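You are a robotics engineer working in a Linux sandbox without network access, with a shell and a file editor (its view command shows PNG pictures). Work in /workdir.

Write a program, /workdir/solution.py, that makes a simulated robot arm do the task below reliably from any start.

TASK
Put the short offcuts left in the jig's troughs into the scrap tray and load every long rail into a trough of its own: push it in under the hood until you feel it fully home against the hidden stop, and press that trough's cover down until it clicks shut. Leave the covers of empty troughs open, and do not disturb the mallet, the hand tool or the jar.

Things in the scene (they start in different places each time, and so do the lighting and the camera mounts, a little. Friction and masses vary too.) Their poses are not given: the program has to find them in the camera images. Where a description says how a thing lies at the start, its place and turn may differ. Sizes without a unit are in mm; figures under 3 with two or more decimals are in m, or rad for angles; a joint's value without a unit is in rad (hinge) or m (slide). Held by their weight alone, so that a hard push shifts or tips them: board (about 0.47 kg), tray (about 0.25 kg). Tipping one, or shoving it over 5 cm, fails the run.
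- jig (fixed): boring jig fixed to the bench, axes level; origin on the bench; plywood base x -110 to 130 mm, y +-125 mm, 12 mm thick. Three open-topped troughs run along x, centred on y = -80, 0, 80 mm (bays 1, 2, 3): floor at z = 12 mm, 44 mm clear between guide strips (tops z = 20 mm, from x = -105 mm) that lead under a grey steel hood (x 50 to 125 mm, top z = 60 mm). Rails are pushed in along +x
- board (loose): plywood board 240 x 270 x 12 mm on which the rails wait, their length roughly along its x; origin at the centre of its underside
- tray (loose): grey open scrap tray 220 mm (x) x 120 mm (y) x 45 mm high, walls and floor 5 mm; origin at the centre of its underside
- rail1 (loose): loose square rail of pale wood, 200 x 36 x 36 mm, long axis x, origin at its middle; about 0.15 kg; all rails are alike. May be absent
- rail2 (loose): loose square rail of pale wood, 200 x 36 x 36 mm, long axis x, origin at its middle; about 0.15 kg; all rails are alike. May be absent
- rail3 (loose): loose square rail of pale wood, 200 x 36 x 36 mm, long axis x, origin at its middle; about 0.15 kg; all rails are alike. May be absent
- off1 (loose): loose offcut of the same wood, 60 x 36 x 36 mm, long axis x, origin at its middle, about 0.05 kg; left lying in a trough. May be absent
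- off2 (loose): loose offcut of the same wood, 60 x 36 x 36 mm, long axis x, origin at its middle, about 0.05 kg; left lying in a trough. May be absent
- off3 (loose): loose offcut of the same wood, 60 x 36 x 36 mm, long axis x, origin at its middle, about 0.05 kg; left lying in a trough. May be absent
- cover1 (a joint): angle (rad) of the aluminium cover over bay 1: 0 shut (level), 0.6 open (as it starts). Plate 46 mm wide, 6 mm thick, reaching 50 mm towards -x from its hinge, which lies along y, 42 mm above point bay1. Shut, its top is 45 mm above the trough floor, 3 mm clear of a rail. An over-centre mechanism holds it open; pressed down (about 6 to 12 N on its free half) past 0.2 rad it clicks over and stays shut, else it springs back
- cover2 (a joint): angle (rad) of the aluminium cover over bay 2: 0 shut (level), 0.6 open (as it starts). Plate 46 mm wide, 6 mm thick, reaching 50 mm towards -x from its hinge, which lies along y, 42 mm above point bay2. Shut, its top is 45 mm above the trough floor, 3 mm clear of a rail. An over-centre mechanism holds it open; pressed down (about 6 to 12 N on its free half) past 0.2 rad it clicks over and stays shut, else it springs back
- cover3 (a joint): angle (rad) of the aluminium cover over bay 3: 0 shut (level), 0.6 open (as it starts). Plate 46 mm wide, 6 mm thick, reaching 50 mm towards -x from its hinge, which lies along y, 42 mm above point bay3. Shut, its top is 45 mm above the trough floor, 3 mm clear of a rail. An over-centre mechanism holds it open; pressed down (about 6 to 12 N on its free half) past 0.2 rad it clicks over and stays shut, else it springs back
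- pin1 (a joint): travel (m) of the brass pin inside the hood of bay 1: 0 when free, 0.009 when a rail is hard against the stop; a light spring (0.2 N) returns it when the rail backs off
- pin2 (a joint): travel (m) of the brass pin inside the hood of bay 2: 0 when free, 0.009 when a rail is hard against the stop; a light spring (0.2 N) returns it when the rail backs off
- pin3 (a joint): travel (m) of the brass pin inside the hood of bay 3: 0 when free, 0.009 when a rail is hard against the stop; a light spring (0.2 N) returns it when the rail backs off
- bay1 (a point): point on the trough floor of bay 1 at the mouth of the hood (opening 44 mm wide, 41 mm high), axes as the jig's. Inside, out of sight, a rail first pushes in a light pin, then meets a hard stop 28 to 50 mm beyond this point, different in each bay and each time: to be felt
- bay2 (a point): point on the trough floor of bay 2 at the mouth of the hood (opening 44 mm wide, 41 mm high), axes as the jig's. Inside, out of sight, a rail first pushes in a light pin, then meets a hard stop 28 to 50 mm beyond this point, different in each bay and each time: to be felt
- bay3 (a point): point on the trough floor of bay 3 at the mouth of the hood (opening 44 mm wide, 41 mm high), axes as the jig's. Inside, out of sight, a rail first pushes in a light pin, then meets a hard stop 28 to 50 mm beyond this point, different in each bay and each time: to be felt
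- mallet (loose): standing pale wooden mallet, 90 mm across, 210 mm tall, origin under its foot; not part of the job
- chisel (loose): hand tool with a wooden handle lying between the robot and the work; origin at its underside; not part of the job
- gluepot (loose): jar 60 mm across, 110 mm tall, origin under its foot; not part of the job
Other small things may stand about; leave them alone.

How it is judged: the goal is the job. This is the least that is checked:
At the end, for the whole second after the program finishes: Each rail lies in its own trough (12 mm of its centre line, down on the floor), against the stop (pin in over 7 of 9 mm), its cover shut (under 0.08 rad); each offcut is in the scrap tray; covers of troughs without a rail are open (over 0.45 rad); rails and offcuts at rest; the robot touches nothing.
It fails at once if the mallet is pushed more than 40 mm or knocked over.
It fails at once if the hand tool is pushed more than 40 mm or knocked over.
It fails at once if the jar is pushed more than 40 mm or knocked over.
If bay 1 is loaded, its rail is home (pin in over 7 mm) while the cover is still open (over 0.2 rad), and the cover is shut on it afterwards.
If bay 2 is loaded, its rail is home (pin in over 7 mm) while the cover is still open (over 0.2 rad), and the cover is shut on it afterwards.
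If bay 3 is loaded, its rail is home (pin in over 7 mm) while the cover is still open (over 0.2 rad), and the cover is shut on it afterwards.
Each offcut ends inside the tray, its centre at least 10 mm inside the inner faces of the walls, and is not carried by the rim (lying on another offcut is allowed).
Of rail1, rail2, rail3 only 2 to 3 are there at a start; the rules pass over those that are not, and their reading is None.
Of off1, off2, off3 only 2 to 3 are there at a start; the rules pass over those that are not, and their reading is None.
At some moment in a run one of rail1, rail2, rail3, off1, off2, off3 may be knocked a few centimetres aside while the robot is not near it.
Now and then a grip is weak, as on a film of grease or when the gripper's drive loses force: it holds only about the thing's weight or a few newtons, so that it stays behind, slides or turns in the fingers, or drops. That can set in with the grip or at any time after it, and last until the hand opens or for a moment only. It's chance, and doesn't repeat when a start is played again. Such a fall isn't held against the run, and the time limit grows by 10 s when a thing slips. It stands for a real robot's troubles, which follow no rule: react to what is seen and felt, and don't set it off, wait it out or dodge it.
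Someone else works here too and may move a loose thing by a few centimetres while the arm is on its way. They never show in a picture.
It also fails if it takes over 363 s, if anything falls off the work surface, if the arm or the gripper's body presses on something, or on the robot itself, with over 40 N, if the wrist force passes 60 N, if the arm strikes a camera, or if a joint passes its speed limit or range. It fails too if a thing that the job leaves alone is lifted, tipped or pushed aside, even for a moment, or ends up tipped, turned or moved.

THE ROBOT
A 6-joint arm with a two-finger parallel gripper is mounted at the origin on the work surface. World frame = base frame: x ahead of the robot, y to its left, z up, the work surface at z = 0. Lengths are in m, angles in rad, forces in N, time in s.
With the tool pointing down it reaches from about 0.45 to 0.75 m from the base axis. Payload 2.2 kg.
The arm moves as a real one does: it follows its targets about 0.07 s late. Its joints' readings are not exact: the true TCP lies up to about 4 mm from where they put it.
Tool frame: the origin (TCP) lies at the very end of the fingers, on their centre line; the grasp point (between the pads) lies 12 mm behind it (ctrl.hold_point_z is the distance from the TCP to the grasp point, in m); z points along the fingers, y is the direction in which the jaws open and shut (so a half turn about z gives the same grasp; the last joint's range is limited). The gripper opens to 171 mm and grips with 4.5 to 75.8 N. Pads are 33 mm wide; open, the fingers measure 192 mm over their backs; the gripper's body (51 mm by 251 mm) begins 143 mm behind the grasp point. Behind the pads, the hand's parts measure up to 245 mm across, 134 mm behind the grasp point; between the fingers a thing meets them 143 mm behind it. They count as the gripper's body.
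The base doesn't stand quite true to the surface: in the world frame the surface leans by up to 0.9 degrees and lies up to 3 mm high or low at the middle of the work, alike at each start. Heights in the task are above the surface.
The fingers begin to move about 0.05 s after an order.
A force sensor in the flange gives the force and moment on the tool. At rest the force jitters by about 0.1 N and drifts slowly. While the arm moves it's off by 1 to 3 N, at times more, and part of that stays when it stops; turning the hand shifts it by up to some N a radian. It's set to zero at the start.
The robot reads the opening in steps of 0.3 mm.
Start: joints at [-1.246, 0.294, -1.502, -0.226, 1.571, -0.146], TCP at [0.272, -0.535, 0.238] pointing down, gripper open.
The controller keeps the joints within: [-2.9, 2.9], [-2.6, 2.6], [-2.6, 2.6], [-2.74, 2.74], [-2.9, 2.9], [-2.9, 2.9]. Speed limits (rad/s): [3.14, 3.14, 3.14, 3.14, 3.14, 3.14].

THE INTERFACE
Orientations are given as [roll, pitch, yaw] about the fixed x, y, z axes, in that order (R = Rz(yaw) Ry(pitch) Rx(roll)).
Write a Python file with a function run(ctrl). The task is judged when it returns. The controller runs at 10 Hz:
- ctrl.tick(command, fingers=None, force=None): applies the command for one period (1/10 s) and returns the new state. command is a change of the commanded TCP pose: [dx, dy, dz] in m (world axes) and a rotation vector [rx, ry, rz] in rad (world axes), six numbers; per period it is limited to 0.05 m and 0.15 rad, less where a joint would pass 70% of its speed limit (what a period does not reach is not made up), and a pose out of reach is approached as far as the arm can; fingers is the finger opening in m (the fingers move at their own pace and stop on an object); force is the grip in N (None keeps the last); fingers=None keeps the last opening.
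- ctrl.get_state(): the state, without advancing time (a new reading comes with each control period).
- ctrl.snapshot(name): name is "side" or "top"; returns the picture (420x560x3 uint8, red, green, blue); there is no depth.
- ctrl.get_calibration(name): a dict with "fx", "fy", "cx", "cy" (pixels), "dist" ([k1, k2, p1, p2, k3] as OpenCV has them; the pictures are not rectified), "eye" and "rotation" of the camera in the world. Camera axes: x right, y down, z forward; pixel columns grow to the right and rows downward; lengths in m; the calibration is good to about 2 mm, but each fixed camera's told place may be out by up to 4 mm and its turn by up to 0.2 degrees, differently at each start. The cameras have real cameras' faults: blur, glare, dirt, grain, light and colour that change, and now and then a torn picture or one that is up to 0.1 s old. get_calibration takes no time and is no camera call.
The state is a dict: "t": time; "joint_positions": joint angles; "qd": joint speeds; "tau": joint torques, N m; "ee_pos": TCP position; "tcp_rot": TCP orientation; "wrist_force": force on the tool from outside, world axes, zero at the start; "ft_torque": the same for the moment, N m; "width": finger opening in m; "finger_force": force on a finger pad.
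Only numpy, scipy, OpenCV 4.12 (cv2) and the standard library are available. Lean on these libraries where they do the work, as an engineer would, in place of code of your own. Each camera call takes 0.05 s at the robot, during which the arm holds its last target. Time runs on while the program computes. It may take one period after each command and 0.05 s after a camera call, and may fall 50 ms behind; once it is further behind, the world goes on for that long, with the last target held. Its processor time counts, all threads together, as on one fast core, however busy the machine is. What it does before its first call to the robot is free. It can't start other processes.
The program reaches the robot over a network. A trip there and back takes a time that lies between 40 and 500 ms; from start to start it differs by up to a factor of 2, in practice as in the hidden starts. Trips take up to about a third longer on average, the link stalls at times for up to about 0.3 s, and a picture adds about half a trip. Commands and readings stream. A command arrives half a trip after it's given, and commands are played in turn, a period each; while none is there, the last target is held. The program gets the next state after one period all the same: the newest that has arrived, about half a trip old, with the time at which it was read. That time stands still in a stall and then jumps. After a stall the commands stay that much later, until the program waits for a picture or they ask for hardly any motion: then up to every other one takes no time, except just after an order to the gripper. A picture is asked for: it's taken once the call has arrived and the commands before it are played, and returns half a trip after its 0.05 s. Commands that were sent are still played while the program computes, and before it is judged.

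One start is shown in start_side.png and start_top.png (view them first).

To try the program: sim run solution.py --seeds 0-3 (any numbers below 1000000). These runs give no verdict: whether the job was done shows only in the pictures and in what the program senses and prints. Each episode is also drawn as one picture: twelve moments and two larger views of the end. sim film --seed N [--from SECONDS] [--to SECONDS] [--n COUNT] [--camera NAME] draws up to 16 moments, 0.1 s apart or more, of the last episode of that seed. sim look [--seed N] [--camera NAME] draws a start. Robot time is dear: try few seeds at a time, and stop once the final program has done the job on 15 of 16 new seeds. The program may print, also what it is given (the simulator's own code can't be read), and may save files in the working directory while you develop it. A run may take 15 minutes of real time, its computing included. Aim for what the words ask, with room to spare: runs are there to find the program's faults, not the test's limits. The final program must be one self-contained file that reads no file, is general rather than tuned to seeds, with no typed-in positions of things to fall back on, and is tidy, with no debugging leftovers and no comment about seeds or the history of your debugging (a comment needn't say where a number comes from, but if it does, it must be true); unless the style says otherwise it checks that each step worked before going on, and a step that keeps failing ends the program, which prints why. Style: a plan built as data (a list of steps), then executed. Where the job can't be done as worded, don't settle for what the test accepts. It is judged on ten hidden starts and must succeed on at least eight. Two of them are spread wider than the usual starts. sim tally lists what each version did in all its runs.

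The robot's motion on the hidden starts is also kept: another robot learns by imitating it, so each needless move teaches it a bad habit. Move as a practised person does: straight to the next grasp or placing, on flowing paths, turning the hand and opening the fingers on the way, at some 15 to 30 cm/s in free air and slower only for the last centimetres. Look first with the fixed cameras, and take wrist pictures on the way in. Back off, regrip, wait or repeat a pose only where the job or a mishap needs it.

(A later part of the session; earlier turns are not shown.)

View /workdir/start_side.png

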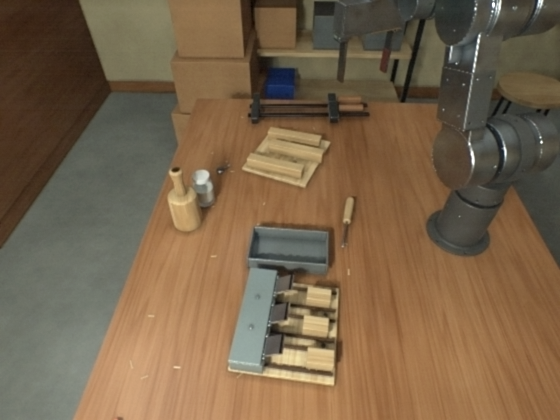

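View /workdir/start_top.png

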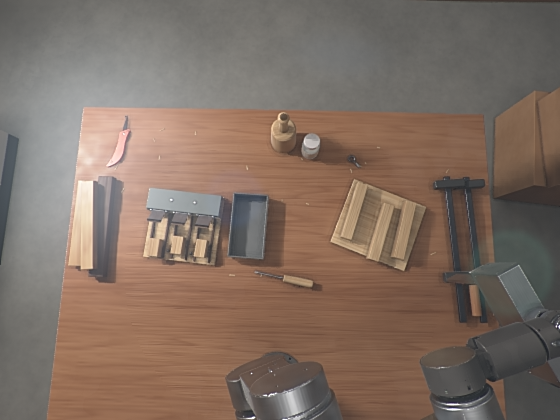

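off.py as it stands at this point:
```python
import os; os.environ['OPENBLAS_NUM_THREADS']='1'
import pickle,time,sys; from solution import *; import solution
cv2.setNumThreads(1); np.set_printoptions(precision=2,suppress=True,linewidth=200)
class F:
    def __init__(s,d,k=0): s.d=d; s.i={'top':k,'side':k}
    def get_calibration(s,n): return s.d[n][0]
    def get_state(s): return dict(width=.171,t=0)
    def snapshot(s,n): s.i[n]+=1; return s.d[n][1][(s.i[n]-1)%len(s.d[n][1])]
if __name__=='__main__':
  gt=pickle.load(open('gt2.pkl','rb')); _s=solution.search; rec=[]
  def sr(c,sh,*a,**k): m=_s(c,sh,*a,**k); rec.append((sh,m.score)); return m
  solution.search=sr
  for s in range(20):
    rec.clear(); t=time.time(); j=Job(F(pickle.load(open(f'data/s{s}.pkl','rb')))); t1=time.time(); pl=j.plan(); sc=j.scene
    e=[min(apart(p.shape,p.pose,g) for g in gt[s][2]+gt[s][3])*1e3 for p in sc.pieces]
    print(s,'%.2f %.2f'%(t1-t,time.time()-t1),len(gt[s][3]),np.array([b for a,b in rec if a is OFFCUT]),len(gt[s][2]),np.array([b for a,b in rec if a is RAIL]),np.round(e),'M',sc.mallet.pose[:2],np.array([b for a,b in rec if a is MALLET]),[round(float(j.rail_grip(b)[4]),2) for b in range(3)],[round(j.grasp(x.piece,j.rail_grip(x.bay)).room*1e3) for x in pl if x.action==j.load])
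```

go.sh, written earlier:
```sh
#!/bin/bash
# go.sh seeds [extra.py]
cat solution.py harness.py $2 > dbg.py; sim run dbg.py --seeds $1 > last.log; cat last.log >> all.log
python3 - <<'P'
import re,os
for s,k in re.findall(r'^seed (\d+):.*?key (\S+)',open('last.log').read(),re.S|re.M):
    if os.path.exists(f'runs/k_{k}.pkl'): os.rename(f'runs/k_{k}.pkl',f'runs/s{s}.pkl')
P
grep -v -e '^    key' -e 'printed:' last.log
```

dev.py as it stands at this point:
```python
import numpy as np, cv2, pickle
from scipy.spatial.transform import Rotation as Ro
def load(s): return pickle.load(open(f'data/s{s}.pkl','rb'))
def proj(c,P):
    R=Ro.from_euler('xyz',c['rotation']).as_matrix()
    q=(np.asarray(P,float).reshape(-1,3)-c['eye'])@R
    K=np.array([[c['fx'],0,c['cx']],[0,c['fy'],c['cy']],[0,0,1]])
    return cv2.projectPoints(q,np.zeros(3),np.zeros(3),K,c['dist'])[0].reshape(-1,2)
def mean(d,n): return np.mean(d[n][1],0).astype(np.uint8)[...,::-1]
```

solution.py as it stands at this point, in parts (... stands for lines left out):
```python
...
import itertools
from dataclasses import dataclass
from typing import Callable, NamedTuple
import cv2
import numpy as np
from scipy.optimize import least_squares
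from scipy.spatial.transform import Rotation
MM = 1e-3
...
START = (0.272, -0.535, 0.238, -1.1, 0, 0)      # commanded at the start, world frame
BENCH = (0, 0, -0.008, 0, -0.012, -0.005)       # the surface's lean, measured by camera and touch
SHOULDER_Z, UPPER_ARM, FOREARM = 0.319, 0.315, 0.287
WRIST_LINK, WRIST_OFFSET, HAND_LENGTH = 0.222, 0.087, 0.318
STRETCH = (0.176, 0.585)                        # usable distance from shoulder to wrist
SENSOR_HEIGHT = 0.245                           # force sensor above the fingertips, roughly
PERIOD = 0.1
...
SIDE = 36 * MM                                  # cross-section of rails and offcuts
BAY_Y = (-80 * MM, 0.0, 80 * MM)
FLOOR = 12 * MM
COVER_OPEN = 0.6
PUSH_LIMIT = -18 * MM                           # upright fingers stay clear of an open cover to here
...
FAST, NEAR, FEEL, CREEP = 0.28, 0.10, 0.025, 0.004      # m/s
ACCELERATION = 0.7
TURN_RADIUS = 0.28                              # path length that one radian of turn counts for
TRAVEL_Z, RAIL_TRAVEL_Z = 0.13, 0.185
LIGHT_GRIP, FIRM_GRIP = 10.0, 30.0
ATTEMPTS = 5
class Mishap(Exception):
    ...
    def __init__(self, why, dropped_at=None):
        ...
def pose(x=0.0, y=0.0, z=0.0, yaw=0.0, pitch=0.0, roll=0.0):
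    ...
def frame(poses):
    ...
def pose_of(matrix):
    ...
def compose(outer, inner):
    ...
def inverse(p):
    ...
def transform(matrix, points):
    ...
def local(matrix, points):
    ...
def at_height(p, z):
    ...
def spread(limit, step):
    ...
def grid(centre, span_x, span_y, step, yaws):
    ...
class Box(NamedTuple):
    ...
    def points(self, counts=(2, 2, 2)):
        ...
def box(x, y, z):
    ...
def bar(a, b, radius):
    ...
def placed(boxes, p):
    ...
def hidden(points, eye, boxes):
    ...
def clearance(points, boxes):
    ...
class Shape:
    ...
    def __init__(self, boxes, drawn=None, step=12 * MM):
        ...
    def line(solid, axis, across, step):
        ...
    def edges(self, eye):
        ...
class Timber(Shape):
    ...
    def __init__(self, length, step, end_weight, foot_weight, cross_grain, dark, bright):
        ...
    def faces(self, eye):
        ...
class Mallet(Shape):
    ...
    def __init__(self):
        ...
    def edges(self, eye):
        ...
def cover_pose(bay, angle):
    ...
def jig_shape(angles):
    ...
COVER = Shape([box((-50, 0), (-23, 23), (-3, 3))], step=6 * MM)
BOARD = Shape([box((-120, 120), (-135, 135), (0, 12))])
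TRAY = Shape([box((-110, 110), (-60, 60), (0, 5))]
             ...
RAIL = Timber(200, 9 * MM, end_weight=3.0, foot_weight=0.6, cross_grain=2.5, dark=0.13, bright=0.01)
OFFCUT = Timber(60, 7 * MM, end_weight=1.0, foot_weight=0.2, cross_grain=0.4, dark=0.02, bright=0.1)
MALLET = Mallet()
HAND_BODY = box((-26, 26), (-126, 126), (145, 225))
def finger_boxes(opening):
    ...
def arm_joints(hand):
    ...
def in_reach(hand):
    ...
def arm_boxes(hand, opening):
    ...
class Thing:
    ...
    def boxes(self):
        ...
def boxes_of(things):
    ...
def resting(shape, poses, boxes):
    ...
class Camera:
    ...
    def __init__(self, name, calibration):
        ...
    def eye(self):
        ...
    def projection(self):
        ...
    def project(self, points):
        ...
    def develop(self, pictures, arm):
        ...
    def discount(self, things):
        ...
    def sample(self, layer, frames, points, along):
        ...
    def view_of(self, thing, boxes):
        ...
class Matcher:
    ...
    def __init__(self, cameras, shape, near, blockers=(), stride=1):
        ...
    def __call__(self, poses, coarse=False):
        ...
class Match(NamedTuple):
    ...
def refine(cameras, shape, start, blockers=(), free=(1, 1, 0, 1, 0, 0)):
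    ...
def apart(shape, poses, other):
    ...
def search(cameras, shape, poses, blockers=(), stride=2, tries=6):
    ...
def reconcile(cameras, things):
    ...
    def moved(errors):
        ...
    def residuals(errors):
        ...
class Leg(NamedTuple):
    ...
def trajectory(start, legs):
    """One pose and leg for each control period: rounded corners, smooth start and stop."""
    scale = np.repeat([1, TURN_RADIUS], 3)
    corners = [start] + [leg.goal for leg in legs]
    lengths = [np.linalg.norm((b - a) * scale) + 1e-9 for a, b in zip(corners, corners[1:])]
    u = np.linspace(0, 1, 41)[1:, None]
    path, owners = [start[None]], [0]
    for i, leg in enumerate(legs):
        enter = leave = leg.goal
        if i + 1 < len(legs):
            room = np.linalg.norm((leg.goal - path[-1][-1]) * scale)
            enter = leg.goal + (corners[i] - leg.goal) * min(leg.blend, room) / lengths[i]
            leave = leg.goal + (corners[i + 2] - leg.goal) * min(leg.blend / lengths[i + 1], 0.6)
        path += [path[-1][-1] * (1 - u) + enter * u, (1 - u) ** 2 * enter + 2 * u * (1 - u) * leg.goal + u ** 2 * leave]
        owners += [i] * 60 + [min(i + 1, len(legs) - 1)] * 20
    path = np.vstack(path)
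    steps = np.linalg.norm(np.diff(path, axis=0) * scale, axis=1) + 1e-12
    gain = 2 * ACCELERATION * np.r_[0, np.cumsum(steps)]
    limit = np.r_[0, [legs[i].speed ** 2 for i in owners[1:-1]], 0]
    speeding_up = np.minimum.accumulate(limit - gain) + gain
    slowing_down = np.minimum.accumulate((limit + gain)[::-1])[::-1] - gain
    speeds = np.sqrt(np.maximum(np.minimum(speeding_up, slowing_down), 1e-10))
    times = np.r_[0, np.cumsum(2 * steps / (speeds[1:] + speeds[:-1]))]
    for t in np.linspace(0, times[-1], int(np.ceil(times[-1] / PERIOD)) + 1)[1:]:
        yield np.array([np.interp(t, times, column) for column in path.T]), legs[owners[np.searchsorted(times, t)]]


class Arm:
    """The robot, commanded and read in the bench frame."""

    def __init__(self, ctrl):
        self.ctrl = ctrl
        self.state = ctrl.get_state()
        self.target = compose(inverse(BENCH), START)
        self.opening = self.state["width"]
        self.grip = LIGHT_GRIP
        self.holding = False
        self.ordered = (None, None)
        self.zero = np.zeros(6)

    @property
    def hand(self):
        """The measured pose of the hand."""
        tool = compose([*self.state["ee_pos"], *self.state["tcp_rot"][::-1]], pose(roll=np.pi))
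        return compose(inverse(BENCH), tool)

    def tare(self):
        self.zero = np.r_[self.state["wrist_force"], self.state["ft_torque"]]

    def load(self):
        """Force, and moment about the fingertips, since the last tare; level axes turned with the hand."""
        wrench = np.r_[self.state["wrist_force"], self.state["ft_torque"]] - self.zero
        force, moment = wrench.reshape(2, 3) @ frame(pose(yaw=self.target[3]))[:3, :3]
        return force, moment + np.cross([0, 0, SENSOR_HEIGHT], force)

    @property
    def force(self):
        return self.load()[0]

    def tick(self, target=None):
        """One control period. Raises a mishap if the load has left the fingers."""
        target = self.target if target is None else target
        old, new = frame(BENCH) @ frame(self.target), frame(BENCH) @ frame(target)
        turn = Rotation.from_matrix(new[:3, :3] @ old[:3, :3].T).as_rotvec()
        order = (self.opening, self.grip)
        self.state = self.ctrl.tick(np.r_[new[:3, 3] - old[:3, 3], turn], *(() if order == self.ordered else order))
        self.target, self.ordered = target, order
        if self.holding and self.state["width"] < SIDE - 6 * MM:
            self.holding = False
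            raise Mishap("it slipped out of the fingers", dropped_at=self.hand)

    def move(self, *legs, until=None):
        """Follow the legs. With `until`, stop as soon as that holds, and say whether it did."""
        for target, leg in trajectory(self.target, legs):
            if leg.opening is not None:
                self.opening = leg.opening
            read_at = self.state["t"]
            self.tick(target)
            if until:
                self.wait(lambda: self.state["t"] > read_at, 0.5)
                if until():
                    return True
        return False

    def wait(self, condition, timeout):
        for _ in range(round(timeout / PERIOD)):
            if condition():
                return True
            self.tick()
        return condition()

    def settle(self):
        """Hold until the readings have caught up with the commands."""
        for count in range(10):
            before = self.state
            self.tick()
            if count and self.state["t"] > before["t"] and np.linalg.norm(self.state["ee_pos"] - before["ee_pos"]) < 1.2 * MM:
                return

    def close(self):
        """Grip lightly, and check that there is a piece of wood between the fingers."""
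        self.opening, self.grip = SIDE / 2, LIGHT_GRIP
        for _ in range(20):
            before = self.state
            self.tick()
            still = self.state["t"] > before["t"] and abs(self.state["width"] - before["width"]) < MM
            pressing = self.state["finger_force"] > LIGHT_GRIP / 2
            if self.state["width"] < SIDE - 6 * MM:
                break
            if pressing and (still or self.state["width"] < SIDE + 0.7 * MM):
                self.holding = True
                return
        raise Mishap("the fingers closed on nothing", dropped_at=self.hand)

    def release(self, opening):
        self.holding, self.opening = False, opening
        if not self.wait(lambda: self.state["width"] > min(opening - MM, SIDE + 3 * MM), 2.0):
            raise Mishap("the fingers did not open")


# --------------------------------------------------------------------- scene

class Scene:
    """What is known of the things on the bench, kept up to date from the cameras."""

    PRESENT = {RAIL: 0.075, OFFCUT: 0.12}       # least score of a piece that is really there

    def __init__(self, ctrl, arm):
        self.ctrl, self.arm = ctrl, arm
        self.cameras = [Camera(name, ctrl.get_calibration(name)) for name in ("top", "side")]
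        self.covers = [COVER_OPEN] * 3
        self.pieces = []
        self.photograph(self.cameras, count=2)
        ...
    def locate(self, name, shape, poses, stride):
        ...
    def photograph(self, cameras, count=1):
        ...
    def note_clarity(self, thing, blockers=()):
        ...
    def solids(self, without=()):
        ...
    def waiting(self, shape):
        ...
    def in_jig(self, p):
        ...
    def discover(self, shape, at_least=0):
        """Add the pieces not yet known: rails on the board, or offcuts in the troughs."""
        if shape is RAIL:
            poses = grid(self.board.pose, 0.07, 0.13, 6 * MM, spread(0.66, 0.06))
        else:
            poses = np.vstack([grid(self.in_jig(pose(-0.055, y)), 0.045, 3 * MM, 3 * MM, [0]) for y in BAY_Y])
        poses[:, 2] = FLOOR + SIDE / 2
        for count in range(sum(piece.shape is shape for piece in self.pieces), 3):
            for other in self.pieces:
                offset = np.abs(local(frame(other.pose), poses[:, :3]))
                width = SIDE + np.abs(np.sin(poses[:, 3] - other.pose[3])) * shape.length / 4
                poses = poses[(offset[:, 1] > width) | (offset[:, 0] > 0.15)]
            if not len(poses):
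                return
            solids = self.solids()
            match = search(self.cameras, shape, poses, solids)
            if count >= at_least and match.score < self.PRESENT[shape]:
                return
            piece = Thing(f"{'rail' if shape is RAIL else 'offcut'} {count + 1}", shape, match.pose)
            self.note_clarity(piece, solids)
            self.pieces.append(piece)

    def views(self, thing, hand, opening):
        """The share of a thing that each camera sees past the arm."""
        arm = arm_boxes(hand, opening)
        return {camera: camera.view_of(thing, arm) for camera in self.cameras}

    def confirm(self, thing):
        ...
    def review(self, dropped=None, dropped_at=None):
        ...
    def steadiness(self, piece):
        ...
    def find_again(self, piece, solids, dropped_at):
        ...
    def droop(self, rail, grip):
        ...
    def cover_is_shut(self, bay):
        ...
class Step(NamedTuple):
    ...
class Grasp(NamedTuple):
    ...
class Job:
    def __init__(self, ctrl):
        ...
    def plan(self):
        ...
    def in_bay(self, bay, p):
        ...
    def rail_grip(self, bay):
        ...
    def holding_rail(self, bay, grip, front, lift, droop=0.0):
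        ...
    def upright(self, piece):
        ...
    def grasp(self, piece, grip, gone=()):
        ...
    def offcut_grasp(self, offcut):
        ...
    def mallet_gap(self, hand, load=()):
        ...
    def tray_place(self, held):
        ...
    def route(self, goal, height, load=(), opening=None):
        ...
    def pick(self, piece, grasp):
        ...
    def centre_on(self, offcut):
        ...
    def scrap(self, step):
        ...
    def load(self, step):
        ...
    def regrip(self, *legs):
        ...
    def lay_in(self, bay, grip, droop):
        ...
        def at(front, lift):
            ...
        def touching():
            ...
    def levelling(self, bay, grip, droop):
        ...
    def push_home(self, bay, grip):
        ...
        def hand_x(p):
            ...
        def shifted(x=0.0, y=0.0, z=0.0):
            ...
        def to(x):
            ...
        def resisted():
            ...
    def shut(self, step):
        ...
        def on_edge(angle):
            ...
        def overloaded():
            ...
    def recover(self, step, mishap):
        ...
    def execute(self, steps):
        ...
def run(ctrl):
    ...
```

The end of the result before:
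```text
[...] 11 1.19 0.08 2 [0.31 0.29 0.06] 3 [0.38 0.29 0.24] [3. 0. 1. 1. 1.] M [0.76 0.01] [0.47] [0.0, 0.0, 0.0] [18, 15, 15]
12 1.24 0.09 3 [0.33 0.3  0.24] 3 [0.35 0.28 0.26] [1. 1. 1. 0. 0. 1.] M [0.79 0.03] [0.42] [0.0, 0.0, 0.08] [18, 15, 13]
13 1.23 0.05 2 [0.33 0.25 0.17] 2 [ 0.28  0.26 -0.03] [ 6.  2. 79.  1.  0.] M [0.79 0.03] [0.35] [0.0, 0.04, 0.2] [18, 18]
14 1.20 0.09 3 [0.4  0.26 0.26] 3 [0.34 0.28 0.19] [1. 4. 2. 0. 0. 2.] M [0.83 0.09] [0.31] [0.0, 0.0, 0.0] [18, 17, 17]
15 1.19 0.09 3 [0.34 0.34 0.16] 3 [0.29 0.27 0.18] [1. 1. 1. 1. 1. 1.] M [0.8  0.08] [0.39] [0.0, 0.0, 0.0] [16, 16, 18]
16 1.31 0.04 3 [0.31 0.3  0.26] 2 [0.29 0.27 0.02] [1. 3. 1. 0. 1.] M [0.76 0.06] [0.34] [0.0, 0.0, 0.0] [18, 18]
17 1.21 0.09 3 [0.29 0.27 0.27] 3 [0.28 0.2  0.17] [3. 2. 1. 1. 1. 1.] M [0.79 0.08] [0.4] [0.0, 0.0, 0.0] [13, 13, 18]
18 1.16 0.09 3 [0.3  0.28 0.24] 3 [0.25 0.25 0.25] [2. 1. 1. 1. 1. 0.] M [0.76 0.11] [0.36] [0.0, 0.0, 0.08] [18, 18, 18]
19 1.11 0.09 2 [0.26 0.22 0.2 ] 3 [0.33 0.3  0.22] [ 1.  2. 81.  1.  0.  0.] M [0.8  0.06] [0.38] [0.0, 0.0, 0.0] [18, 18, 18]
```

```bash
cd /workdir; python3 - <<'E'
s=open('solution.py').read()
s=s.replace('''    PRESENT = {RAIL: 0.075, OFFCUT: 0.12}       # least score of a piece that is really there

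''','')
s=s.replace('''            if count >= at_least and match.score < self.PRESENT[shape]:
                return
''','''            real = match.score > 0.1 and (shape is RAIL or self.light_over_strips(match.pose) > -0.2)
            if count >= at_least and not real:
                return
''')
s=s.replace('''    def views(self, thing, hand''','''    def light_over_strips(self, offcut):
        """How pale it is where an offcut at this pose would hide the dark guide strips."""
        strips = transform(frame(self.jig.pose), [(x, y + side * 26 * MM, 20 * MM) for y in BAY_Y for side in (-1, 1)
                                                  for x in np.arange(-0.1, 0.02, 4 * MM)])
        core, light = placed([box((-26, 26), (-16, 16), (-16, 16))], offcut), []
        for camera in self.cameras:
            behind = hidden(strips, camera.eye, core) & ~hidden(strips, camera.eye, self.solids())
            u, v = np.round(camera.project(strips[behind])).astype(int).T
            light += list(camera.surface[v, u, 3])
        return np.mean(light or [-1])

    def views(self, thing, hand''')
open('solution.py','w').write(s)
E
cat > t8.py <<'E'
from off import *
gt=pickle.load(open('gt2.pkl','rb')); f=Scene.light_over_strips; rec=[]
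def g(s,p): r=f(s,p); rec.append(r); return r
Scene.light_over_strips=g
for s in range(20):
    rec.clear(); Job(F(pickle.load(open(f'data/s{s}.pkl','rb')),1)); print(s,len(gt[s][3]),np.array(rec))
E
python3 t8.py; ./go.sh 0-1
```

```text
0 3 [0.86 0.71 0.91]
1 2 [ 1.    0.93 -1.56]
2 2 [ 0.78  0.95 -1.6 ]
3 2 [ 1.    1.   -0.74]
4 2 [ 0.69  0.78 -1.24]
5 2 [ 1.    0.95 -0.29]
6 3 [0.91 0.9  0.92]
7 3 [1.   0.92 0.73]
8 2 [ 1.    0.76 -1.67]
9 2 [ 1.    0.94 -0.83]
10 3 [0.99 0.98 0.86]
11 2 [0.99 1.  ]
12 3 [1.   0.94 1.  ]
13 2 [-0.03  1.   -0.83]
14 3 [0.98 0.97 0.91]
15 3 [ 0.88  0.77 -1.58]
16 3 [0.99 0.99 0.99]
17 3 [0.9 0.8 1. ]
18 3 [1.   0.75 0.87]
19 2 [ 1.    0.84 -1.07]
seed 0: stopped at 25.84 s: the program stopped with an error, or used up its computing time (25.84 s, 1.18 s of it while the program computed)
  peaks (forces smoothed over 0.04 s; joint_speed as a share of its limit): {'wrist_N': 6.1, 'joint_speed': 0.32}
    Traceback (most recent call last):
      File "/workdir/dbg.py", line 1186, in execute
        step.action(step)
        ~~~~~~~~~~~^^^^^^
      File "/workdir/dbg.py", line 1004, in scrap
        arm.move(*self.route(place, TRAVEL_Z + place[2] - 0.02, placed(OFFCUT.boxes, self.held)))
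        ~~~~~~~~^^^^^^^^^^^^^^^^^^^^^^^^^^^^^^^^^^^^^^^^^^^^^^^^^^^^^^^^^^^^^^^^^^^^^^^^^^^^^^^^^
      File "/workdir/dbg.py", line 591, in move
        self.tick(target)
        ~~~~~~~~~^^^^^^^^
      File "/workdir/dbg.py", line 583, in tick
        raise Mishap("it slipped out of the fingers", dropped_at=self.hand)
    program.Mishap: it slipped out of the fingers
    
    During handling of the above exception, another exception occurred:
    
    Traceback (most recent call last):
      File "/workdir/dbg.py", line 1244, in run
        _run(_c); _c.snapshot('top'); _c.snapshot('side')
        ~~~~^^^^
      File "/workdir/dbg.py", line 1199, in run
        job.execute(job.plan())
        ~~~~~~~~~~~^^^^^^^^^^^^
      File "/workdir/dbg.py", line 1192, in execute
        self.recover(step, mishap)
        ~~~~~~~~~~~~^^^^^^^^^^^^^^
      File "/workdir/dbg.py", line 1179, in recover
        scene.review(step.piece, mishap.dropped_at)
        ~~~~~~~~~~~~^^^^^^^^^^^^^^^^^^^^^^^^^^^^^^^
      File "/workdir/dbg.py", line 1227, in _rev
        old={t:t.pose.copy() for t in s.fixtures+s.pieces}; r=_rv(s,*a,**k)
                                                              ~~~^^^^^^^^^^
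      File "/workdir/dbg.py", line 765, in review
        self.find_again(piece, solids, dropped_at if piece is dropped else None)
        ~~~~~~~~~~~~~~~^^^^^^^^^^^^^^^^^^^^^^^^^^^^^^^^^^^^^^^^^^^^^^^^^^^^^^^^^
      File "/workdir/dbg.py", line 783, in find_again
        match = search(self.cameras, shape, poses, solids, tries=12)
      File "/workdir/dbg.py", line 470, in search
        scores[chunk] = matcher(poses[chunk], coarse=True)
                        ~~~~~~~^^^^^^^^^^^^^^^^^^^^^^^^^^^
      File "/workdir/dbg.py", line 427, in __call__
        values, edge, length = camera.sample(camera.surface, frames, points, along)
                               ~~~~~~~~~~~~~^^^^^^^^^^^^^^^^^^^^^^^^^^^^^^^^^^^^^^^
      File "/workdir/dbg.py", line 393, in sample
        values = cv2.remap(layer, u, v, cv2.INTER_LINEAR)
    cv2.error: OpenCV(4.12.0) /io/opencv/modules/imgproc/src/imgwarp.cpp:1703: error: (-215:Assertion failed) !_map1.empty() in function 'remap'
    
    0.0 jig [ 0.568  0.272 -0.143] [0.36 0.37] | tray [ 0.682 -0.005  0.072] [0.47 0.36] | board [ 0.47  -0.205  0.442] [0.71 0.43] | mallet [ 0.797  0.153 -0.256] [] | offcut 1 [ 0.508  0.28  -0.126] [0.26 0.37] | offcut 2 [ 0.475  0.202 -0.185] [0.29 0.24] | offcut 3 [ 0.501  0.365 -0.151] [0.29 0.23] | rail 1 [ 0.499 -0.283  0.417] [0.25 0.33] | rail 2 [ 0.425 -0.119  0.485] [0.25 0.24] | rail 3 [ 0.481 -0.201  0.485] [0.24 0.2 ]
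    0.0 put offcut 2 in the tray
    11.0 put offcut 1 in the tray
    18.5 put offcut 3 in the tray
    23.1   attempt 1: it slipped out of the fingers
seed 1: ran (50.14 s, 1.14 s of it while the program computed)
  peaks (forces smoothed over 0.04 s; joint_speed as a share of its limit): {'wrist_N': 20.07, 'joint_speed': 0.4}; upsets: ['off2 knocked at 42.7 s']
    0.0 jig [ 0.505 -0.232  0.137] [0.57 0.31] | tray [ 0.603  0.046 -0.034] [0.49 0.37] | board [0.612 0.337 0.401] [0.65 0.55] | mallet [ 0.808  0.094 -0.206] [] | offcut 1 [ 0.422 -0.161  0.062] [0.41 0.31] | offcut 2 [ 0.45  -0.236  0.054] [0.3  0.21] | rail 1 [0.616 0.335 0.441] [0.16 0.29] | rail 2 [0.627 0.245 0.359] [0.1  0.29]
    0.0 put offcut 2 in the tray
    10.7 put offcut 1 in the tray
    18.3 load rail 2 into bay 2
    29.0     #home 83 [-18.4   3.1   6.6] felt_y -3.7 lean 0.00
    29.4 shut cover 2
    32.0 load rail 1 into bay 1
    45.1     #home 91 [-19.    3.5   4.9] felt_y -3.7 lean 0.00
    45.5 shut cover 1
    48.1 done
seed 0 drawn, picture: /workdir/pics/film_24_0.png
seed 1 drawn, picture: /workdir/pics/film_24_1.png
2 run
```

View /workdir/pics/film_24_1.png

```bash
cd /workdir; cat > lg.py <<'E'
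from off import *
d=pickle.load(open(f'runs/s{sys.argv[1]}.pkl','rb')); a,b=map(float,sys.argv[2:4]); J=frame(d['jig']); M=dict(d['msgs']); np.set_printoptions(precision=1)
print([(round(p[0],1),p[1]) for p in d['pics']])
for i,(s,tg,z,f,g) in enumerate(d['log']):
    if a<=s['t']<=b:
        if i in M: print(M[i][:100])
        h=local(J,local(frame(BENCH),s['ee_pos']))*1e3
        print('%.2f'%s['t'],local(J,tg[:3])*1e3,h,(s['wrist_force']-z[:3])@J[:3,:3],'%.1f %.0f'%(s['width']*1e3,s['finger_force']),*([round(f,3),g] if f else []))
E
python3 lg.py 1 23 32.2; python3 lg.py 1 38 45.3; python3 - <<'E'
from off import *
d=pickle.load(open('data/s15.pkl','rb')); cv2.imwrite('z.png',cv2.resize(d['top'][1][0][160:270,170:280,::-1],None,fx=5,fy=5))
E
```

View /workdir/z.png

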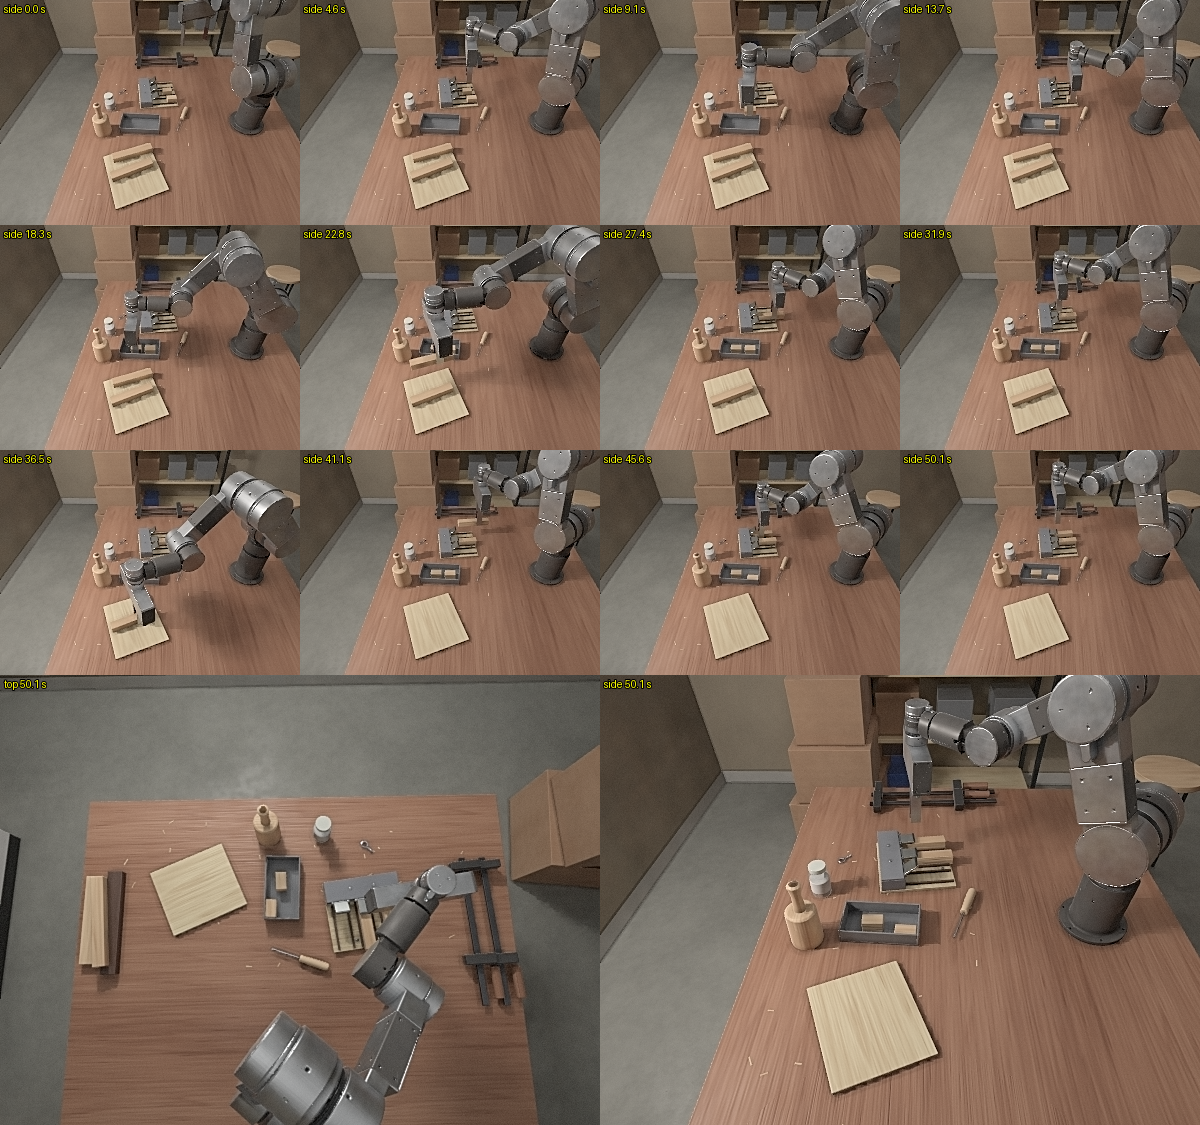

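```text
[(0, 'top'), (0, 'side'), (0, 'top'), (0, 'side'), (4.5, 'side'), (8.8, 'side'), (12.3, 'side'), (16.6, 'side'), (19.8, 'side'), (24.7, 'side'), (34.5, 'side'), (39.9, 'side'), (48.1, 'top'), (48.1, 'side')]
23.07 [ 87.  343.7 185. ] [114.9 384.  188.6] [ 0.7  0.1 -0.8] 36.0 30
23.14 [ 71.8 320.5 185. ] [102.6 366.5 188.8] [ 0.1 -0.4 -2.5] 36.0 30
23.25 [ 56.7 297.3 185. ] [ 85.5 341.2 188.1] [-0.1 -0.5 -1.5] 36.0 30
23.37 [ 41.6 274.2 185. ] [ 67.9 314.2 188. ] [-0.4 -0.8 -1.4] 36.0 30
23.47 [ 26.4 251.  185. ] [ 52.9 291.  188.3] [ 0.9 -0.9 -1.4] 36.0 30
23.56 [ 11.3 227.8 185. ] [ 39.1 269.7 188.4] [-0.4  0.1 -2. ] 36.0 30
23.67 [ -3.9 204.6 185. ] [ 22.7 244.6 188.5] [-0.9 -0.7 -0.6] 36.0 30
23.77 [-19.  181.4 185. ] [  6.4 219.5 188.6] [ 0.9 -1.1 -1. ] 36.0 30
23.87 [-34.2 158.3 185. ] [ -7. 198. 189.] [ 0.   0.1 -1.9] 36.0 30
23.96 [-49.3 135.1 185. ] [-20.8 176.6 189.2] [ 1.2  0.3 -1.5] 36.0 30
24.07 [-64.4 111.9 185. ] [-37.2 151.5 189.2] [ 0.1  0.2 -1.8] 36.0 30
24.17 [-79.6  88.7 185. ] [-52.3 128.3 189.2] [ 0.2 -0.2 -0.7] 36.0 30
24.27 [-94.7  65.6 185. ] [-67.5 105.  189.3] [ 1.9 -1.3 -0.7] 36.0 30
24.37 [-109.8   42.4  185. ] [-82.7  81.8 189.3] [ 1.1 -1.1 -2.2] 36.0 30
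24.47 [-122.9   22.4  185. ] [-97.8  58.6 189.3] [ 1.5 -1.4 -1.4] 36.0 30
24.57 [-132.3    8.1  185. ] [-113.    36.3  189.2] [-1.2 -2.1 -1.6] 36.0 30
24.67 [-136.6    1.4  185. ] [-125.8   17.9  188.8] [-0.8 -2.1 -1.8] 36.0 30
25.11 [-140.    -3.7  185. ] [-139.8   -3.3  185.9] [-0.6 -0.   0.4] 36.0 30 0.018 10.0
25.20 [-140.    -3.7  181.5] [-139.7   -3.3  185.8] [-0.8  0.   0.5] 36.0 30
25.32 [-139.9   -3.7  171. ] [-138.7   -4.6  185.6] [-0.4 -0.4  2. ] 36.0 10
25.42 [-139.7   -3.7  153.5] [-137.9   -5.5  180.5] [-0.8  0.2  3.3] 36.0 10
25.52 [-139.5   -3.7  129. ] [-137.8   -5.4  166.6] [-0.5  0.3  0.7] 36.0 10
25.62 [-139.3   -3.7  105.1] [-137.2   -5.8  146.4] [0.3 0.1 1.7] 36.0 10
25.72 [-139.    -3.7   88.1] [-138.    -4.6  120.2] [-0.6 -1.3 -1.2] 36.0 10
25.81 [-138.8   -3.7   77.3] [-139.2   -3.1   98.3] [-2.1  1.  -2.2] 36.0 10
25.92 [-138.6   -3.7   67.3] [-139.2   -3.1   82. ] [-1.  -0.1 -0.8] 36.0 10
26.02 [-137.8   -3.7   57.3] [-137.8   -4.4   73.2] [-1.3 -0.4  1.1] 36.0 10
26.12 [-131.9   -3.7   49.5] [-136.8   -5.    64. ] [-1.2 -0.3 -0.1] 36.0 10
26.22 [-123.1   -3.7   44.8] [-134.8   -4.2   54.1] [-1.1 -0.  -0.2] 36.0 10
26.32 [-113.9   -3.7   40.9] [-128.5   -3.2   46.4] [-1.1  0.5 -1. ] 36.0 10
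26.38 [-105.2   -3.7   37.3] [-122.7   -3.5   44.1] [-1.5  0.2 -0.7] 36.0 10
26.52 [-102.    -3.7   36. ] [-108.5   -3.9   39.2] [-1.5 -0.7  0.2] 36.0 10
26.61 [-101.5   -3.7   34.3] [-103.3   -3.5   36.7] [-0.4  0.4 -0.5] 36.0 10
26.71 [-100.8   -3.7   32.1] [-101.3   -3.4   35.7] [-1.5  0.3  0.8] 36.0 10
26.80 [-100.2   -3.7   29.9] [-100.9   -3.9   34.8] [-1.8 -0.6  1.2] 36.0 10
26.80 [-99.5  -3.7  27.7] [-100.9   -3.9   34.8] [-1.8 -0.6  1.2] 36.0 10
27.01 [-99.   -3.7  26. ] [-99.9  -3.6  29.8] [-1.1  0.3  0.4] 36.0 10
27.12 [-99.   -3.7  26. ] [-99.5  -3.5  27.6] [-1.4 -0.3  0.6] 36.0 10
27.22 [-99.   -3.7  26. ] [-99.   -3.5  26.3] [-0.7 -0.6  0.2] 36.0 10
27.31 [-95.7  -3.7  26. ] [-98.9  -3.4  26.2] [-1.1 -0.3  0.3] 36.0 10
27.42 [-89.9  -3.7  26. ] [-98.5  -3.5  26.3] [-2.4  0.1 -0.2] 36.0 10
27.52 [-84.   -3.7  26. ] [-94.1  -4.2  27.2] [-2.1 -0.7  1.1] 36.0 10
27.62 [-78.1  -3.7  26. ] [-88.1  -3.9  27. ] [-1.   0.2  0.8] 36.0 10
27.71 [-72.2  -3.7  26. ] [-82.7  -3.6  26.6] [-1.1  0.1  0.6] 36.0 10
27.82 [-66.4  -3.7  26. ] [-76.5  -3.4  26.4] [-1.8 -0.   0.6] 36.0 10
27.88 [-61.7  -3.7  26. ] [-72.6  -3.4  26.4] [-1.3 -0.2 -0. ] 36.0 10
27.99 [-59.2  -3.7  26. ] [-66.3  -3.4  26.4] [-0.8  0.2  0.1] 36.0 10
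28.12 [-56.8  -3.7  26. ] [-60.7  -3.4  26.4] [-0.2  0.3  0.5] 36.0 10
28.22 [-54.3  -3.7  26. ] [-58.6  -3.4  26.3] [-1.1  0.5 -0. ] 36.0 10
28.31 [-51.9  -3.7  26. ] [-56.5  -3.4  26.3] [-1.3  0.   0.1] 36.0 10
28.42 [-49.4  -3.7  26. ] [-53.8  -3.5  26.4] [-1.6 -0.6  0.2] 36.0 10
28.52 [-47.   -3.7  26. ] [-51.3  -3.5  26.4] [-1.1 -0.4  0.7] 36.0 10
28.60 [-44.5  -3.7  26. ] [-49.2  -3.5  26.4] [-1.4 -0.6  0.3] 36.0 10
28.68 [-42.1  -3.7  26. ] [-47.4  -3.5  26.4] [-1.7 -0.3 -0.1] 36.0 10
28.82 [-39.6  -3.7  26. ] [-46.9  -4.2  25.3] [-9.8  0.3  1.9] 36.0 10
28.92 [-37.2  -3.7  26. ] [-46.7  -4.8  24.4] [-14.6   0.8   2.5] 36.0 10
29.02 [-37.2  -3.7  26. ] [-46.1  -4.9  23.4] [-18.4   3.1   6.6] 36.0 10
    #home 83 [-18.4   3.1   6.6] felt_y -3.7 lean 0.00
29.11 [-37.2  -3.7  26. ] [-44.8  -4.9  23.2] [-19.    2.8   5.5] 36.0 10 0.05 10.0
29.20 [-37.2  -3.7  26. ] [-44.6  -5.   23.2] [-19.2   2.8   5.7] 36.0 10
29.31 [-37.2  -3.7  26. ] [-40.9  -3.2  23.9] [-0.6  1.6  0.9] 37.0 0
29.42 [-37.2  -3.7  26. ] [-36.1  -4.   26.8] [-0.1 -0.5  1.8] 46.8 0
shut cover 2
29.50 [-37.2  -3.7  26. ] [-36.1  -3.5  26.6] [-0.3  1.2  1.5] 49.4 0
29.62 [-37.2  -3.7  29.5] [-36.5  -3.5  26.4] [-1.2  0.2  1. ] 50.0 0
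29.73 [-37.2  -3.7  39.9] [-36.7  -3.6  27. ] [-0.9 -0.5  1.4] 50.0 0 0.014 10.0
29.82 [-37.2  -3.7  57.2] [-38.1  -2.   29.7] [-1.1  0.  -0.7] 50.0 0
29.92 [-37.2  -3.7  81.4] [-38.3  -1.8  41.3] [-1.3 -1.1  0.5] 48.4 0
30.02 [-27.   -3.7 102.6] [-38.2  -1.9  60.1] [ 0.   0.1 -0.2] 38.3 0
30.12 [ -6.2  -3.7 102.7] [-35.9  -3.   85.4] [-4.5 -0.   2.2] 25.8 0
30.21 [  7.3  -3.7 100.5] [-23.   -5.4 106.8] [-5.6  1.1  4.4] 16.4 0
30.31 [10.5 -3.7 91.6] [ -1.6  -6.4 110.2] [ 1.6 -0.2  3.8] 14.4 0
30.41 [ 9.5 -3.7 85.7] [  8.3  -3.5 101.2] [2.4 0.8 1.4] 14.1 0
30.51 [ 7.8 -3.7 82.2] [10.6 -3.3 91.7] [ 0.3 -0.7  1.1] 14.1 0
30.62 [ 5.7 -3.7 78.7] [ 8.8 -2.5 84.3] [-2.3  2.2  9.2] 14.1 4
30.72 [ 3.8 -3.7 75.3] [ 8.2 -2.8 83.2] [-10.2   9.9  18.1] 14.1 8
30.81 [ 2.  -3.7 71.7] [ 6.2 -2.8 80.3] [-10.4   8.1  17.2] 14.1 7
30.92 [ 0.6 -3.7 68. ] [ 3.9 -2.7 76.3] [-8.2  7.3 13.5] 14.1 6
31.02 [-0.6 -3.7 64.2] [ 2.  -2.6 72.3] [-7.1  5.6  9.6] 14.1 4
31.12 [-1.4 -3.7 61.5] [ 0.8 -2.9 68.6] [-2.2  2.8  4.4] 14.1 1
31.21 [-1.4 -3.7 61.5] [-0.  -3.5 65.3] [-0.5  1.   2.2] 14.1 0
31.32 [-1.4 -3.7 61.5] [-1.8 -3.4 61.6] [-1.7  0.1  0.9] 14.1 0
31.38 [-1.4 -3.7 61.5] [-1.9 -3.3 61.3] [-1.2 -0.1  1.5] 14.1 0
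31.52 [-1.4 -3.7 64.3] [-1.7 -3.5 61.6] [-1.4 -0.   1.8] 14.1 0
31.61 [-1.4 -3.7 72.7] [-1.5 -3.6 62. ] [-1.1 -0.5  2.1] 14.1 0
31.70 [-1.4 -3.7 86.7] [-2.5 -2.6 63.6] [-1.5 -0.2  0.6] 14.1 0
31.82 [ -1.4  -3.7 104.8] [-2.5 -2.7 74.2] [-1.6 -0.   1.2] 14.1 0
31.92 [ -1.4  -3.7 118.8] [-2.  -3.1 89.8] [-0.3 -0.2  0.5] 14.1 0
32.02 [ -1.4  -3.7 127.1] [ -1.   -3.8 108.8] [-1.8 -0.2  2. ] 14.1 0
load rail 1 into bay 1
32.12 [ -1.4  -3.7 130. ] [  0.   -4.7 124.6] [-1.  -0.7  2.5] 14.1 0 0.072 10.0
[(0, 'top'), (0, 'side'), (0, 'top'), (0, 'side'), (4.5, 'side'), (8.8, 'side'), (12.3, 'side'), (16.6, 'side'), (19.8, 'side'), (24.7, 'side'), (34.5, 'side'), (39.9, 'side'), (48.1, 'top'), (48.1, 'side')]
38.08 [ 59.4 331.  185. ] [ 79.4 371.3 188.7] [-0.9  1.4 -2.3] 36.0 30
38.18 [ 47.6 306.5 185. ] [ 66.7 344.7 188.8] [ 1.4  0.7 -2.7] 36.0 30
38.27 [ 35.8 282.1 185. ] [ 57.  324.3 189. ] [ 1.9  0.5 -1.7] 36.0 30
38.38 [ 24.1 257.6 185. ] [ 43.3 295.7 189.1] [ 1.  -0.1 -1. ] 36.0 30
38.44 [ 12.3 233.1 185. ] [ 36.5 281.4 189.1] [ 0.3  3.2 -0.7] 36.0 30
38.58 [  0.5 208.6 185. ] [ 19.9 246.7 189.3] [ 1.2  0.5 -2.6] 36.0 30
38.67 [-11.2 184.2 185. ] [  9.2 224.2 189.3] [ 0.9  0.2 -2.3] 36.0 30
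38.79 [-23.  159.7 185. ] [ -4.2 195.4 189.6] [ 0.7 -0.6 -0. ] 36.0 30
38.88 [-34.7 135.2 185. ] [-13.8 174.9 189.9] [ 0.6 -0.8 -2.2] 36.0 30
38.92 [-46.5 110.7 185. ] [-18.8 164.6 189.9] [-0.3 -0.1 -2.2] 36.0 30
38.92 [-58.3  86.3 185. ] [-18.8 164.6 189.9] [-0.3 -0.1 -2.2] 36.0 30
39.18 [-70.   61.8 185. ] [-46.4 107.5 189.8] [-1.3 -4.6 -1.1] 36.0 30
39.28 [-81.8  37.3 185. ] [-45.4 109.4 189.7] [-0.4 -1.5 -1.2] 36.0 30
39.38 [-93.6  12.8 185. ] [-49.9 100.5 188.5] [ 2.2  4.3 -1.9] 36.0 30
39.48 [-105.3  -11.6  185. ] [-63.1  74.9 187.6] [ 1.4  2.3 -2.1] 36.0 30
39.58 [-117.   -35.8  185. ] [-76.5  47.9 187.3] [ 1.1 -0.9 -2.1] 36.0 30
39.67 [-127.1  -56.8  185. ] [-86.5  27.4 187.2] [ 1.1 -0.5 -1.9] 36.0 30
39.77 [-133.9  -71.1  185. ] [-99.3   1.1 187. ] [0.6 0.6 0.2] 36.0 30
39.85 [-137.   -77.4  185. ] [-108.1  -17.3  187. ] [-0.8 -0.4 -1.1] 36.0 30
40.48 [-140.   -83.7  185. ] [-139.6  -83.3  185.8] [ 0.1  0.4 -0.5] 36.0 30 0.018 10.0
40.59 [-140.   -83.7  181.5] [-139.6  -83.3  185.8] [-0.9  0.5 -0.8] 36.3 10
40.68 [-139.9  -83.7  171. ] [-139.   -83.8  185.6] [1.1 0.7 0.4] 36.3 10
40.79 [-139.7  -83.7  153.5] [-138.3  -85.   180.1] [2.  1.2 2. ] 36.3 10
40.89 [-139.5  -83.7  129. ] [-138.4  -85.1  166.2] [0.9 1.6 0.9] 36.3 10
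40.99 [-139.3  -83.7  105.1] [-138.   -85.5  145.9] [1.6 0.5 2.8] 36.3 10
41.09 [-139.   -83.7   88.1] [-138.8  -84.2  119.5] [ 1.5  1.1 -0.6] 36.3 10
41.19 [-138.8  -83.7   77.3] [-139.9  -82.4   95.9] [ 0.8  0.8 -3. ] 36.3 10
41.27 [-138.6  -83.7   67.3] [-139.7  -82.4   83.2] [ 1.2  0.5 -1.4] 36.3 10
41.38 [-137.8  -83.7   57.3] [-138.5  -83.8   73.4] [0.  0.3 1.3] 36.3 10
41.46 [-131.9  -83.7   49.5] [-138.   -84.4   66.7] [ 0.  -0.1  2. ] 36.3 10
41.58 [-123.1  -83.7   44.8] [-136.1  -83.9   54.3] [-1.3 -1.1 -0.3] 36.3 10
41.65 [-113.9  -83.7   40.9] [-132.7  -82.4   48.6] [ 2.8  0.7 -2.7] 36.3 10
41.78 [-105.2  -83.7   37.3] [-126.5  -84.1   47.6] [-0.3  1.   0.8] 36.3 10
41.88 [-102.   -83.7   36. ] [-117.3  -85.    44.6] [ 0.3 -0.9  0.2] 36.3 10
41.99 [-101.5  -83.7   34.3] [-107.4  -83.3   38.5] [ 0.2  1.3 -1. ] 36.3 10
42.08 [-100.8  -83.7   32.1] [-102.6  -82.9   36.1] [ 0.1  0.2 -0.6] 36.3 10
42.19 [-100.2  -83.7   29.9] [-100.9  -83.5   35.4] [0.3 0.2 0.4] 36.3 10
42.29 [-99.5 -83.7  27.7] [-100.7  -83.7   33.6] [ 0.2 -0.   0.5] 36.3 10
42.40 [-99.  -83.7  26. ] [-100.2  -83.6   31. ] [ 0.1  0.2 -0.1] 36.3 10
42.49 [-99.  -83.7  26. ] [-99.6 -83.6  28.9] [ 0.5  0.2 -0.6] 36.3 10
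42.58 [-99.  -83.7  26. ] [-99.1 -83.5  27. ] [ 0.2  1.  -0.1] 36.3 10
42.69 [-99.  -83.7  26. ] [-99.1 -83.1  25.9] [ 0.1  0.8 -0.7] 36.3 10
42.77 [-95.7 -83.7  26. ] [-98.8 -83.5  26.3] [ 0.3  0.1 -0.5] 36.0 10
42.87 [-89.9 -83.7  26. ] [-98.3 -83.6  26.3] [-1.5  0.  -1.9] 36.0 10
42.98 [-84.  -83.7  26. ] [-92.7 -84.3  27.4] [-0.  -0.2 -0.5] 36.0 10
43.08 [-78.1 -83.7  26. ] [-86.6 -83.9  26.9] [ 0.2 -0.2 -0.8] 36.0 10
43.15 [-72.2 -83.7  26. ] [-82.8 -83.7  26.6] [-0.7  0.6 -0.5] 36.0 10
43.27 [-66.4 -83.7  26. ] [-76.1 -83.6  26.5] [ 0.2 -0.  -0.5] 36.0 10
43.38 [-61.7 -83.7  26. ] [-69.3 -83.6  26.5] [-0.4 -0.3 -0. ] 36.0 10
43.49 [-59.2 -83.7  26. ] [-63.5 -83.6  26.5] [ 0.3 -0.4 -0.1] 36.0 10
43.55 [-56.8 -83.7  26. ] [-61.1 -83.6  26.5] [ 0.  -0.1 -0.8] 36.0 10
43.68 [-54.3 -83.7  26. ] [-58.4 -83.6  26.3] [-0.3 -1.2 -0.4] 36.0 10
43.77 [-51.9 -83.7  26. ] [-56.2 -83.6  26.4] [-0.  -0.6 -0.4] 36.0 10
43.89 [-49.4 -83.7  26. ] [-53.2 -83.6  26.5] [ 0.1 -1.3 -0. ] 36.0 10
43.97 [-47.  -83.7  26. ] [-51.3 -83.6  26.4] [-0.2 -0.5  0.1] 36.0 10
44.08 [-44.5 -83.7  26. ] [-48.5 -83.6  26.4] [-0.1 -1.2 -0.3] 36.0 10
44.19 [-42.1 -83.7  26. ] [-45.8 -83.6  26.4] [-0.2 -0.9 -0.3] 36.0 10
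44.29 [-39.6 -83.7  26. ] [-43.4 -83.6  26.4] [-0.6 -0.4 -1.3] 36.0 10
44.39 [-37.2 -83.7  26. ] [-40.9 -83.6  26.4] [-0.7 -0.8 -0.6] 36.0 10
44.48 [-34.7 -83.7  26. ] [-39.  -83.7  26.3] [-2.7 -0.9 -0. ] 36.0 10
44.57 [-32.3 -83.7  26. ] [-38.9 -83.9  25.4] [-6.7 -0.4  0.5] 36.0 10
44.69 [-29.8 -83.7  26. ] [-38.6 -84.2  24.4] [-12.6   1.5   1.3] 36.0 10
44.77 [-27.4 -83.7  26. ] [-38.2 -84.2  23.7] [-15.    2.2   2. ] 36.0 10
44.88 [-27.4 -83.7  26. ] [-36.9 -84.2  22.9] [-18.6   3.1   5.7] 36.0 10
44.98 [-27.4 -83.7  26. ] [-35.3 -84.3  22.8] [-18.5   3.    4.1] 36.0 10
45.09 [-27.4 -83.7  26. ] [-35.2 -84.3  22.7] [-19.    3.5   4.9] 36.0 10
    #home 91 [-19.    3.5   4.9] felt_y -3.7 lean 0.00
45.19 [-27.4 -83.7  26. ] [-35.2 -84.3  22.7] [-19.1   3.7   5. ] 36.0 10 0.05 10.0
45.29 [-27.4 -83.7  26. ] [-35.2 -84.3  22.7] [-18.9   3.8   5.4] 36.0 10
```

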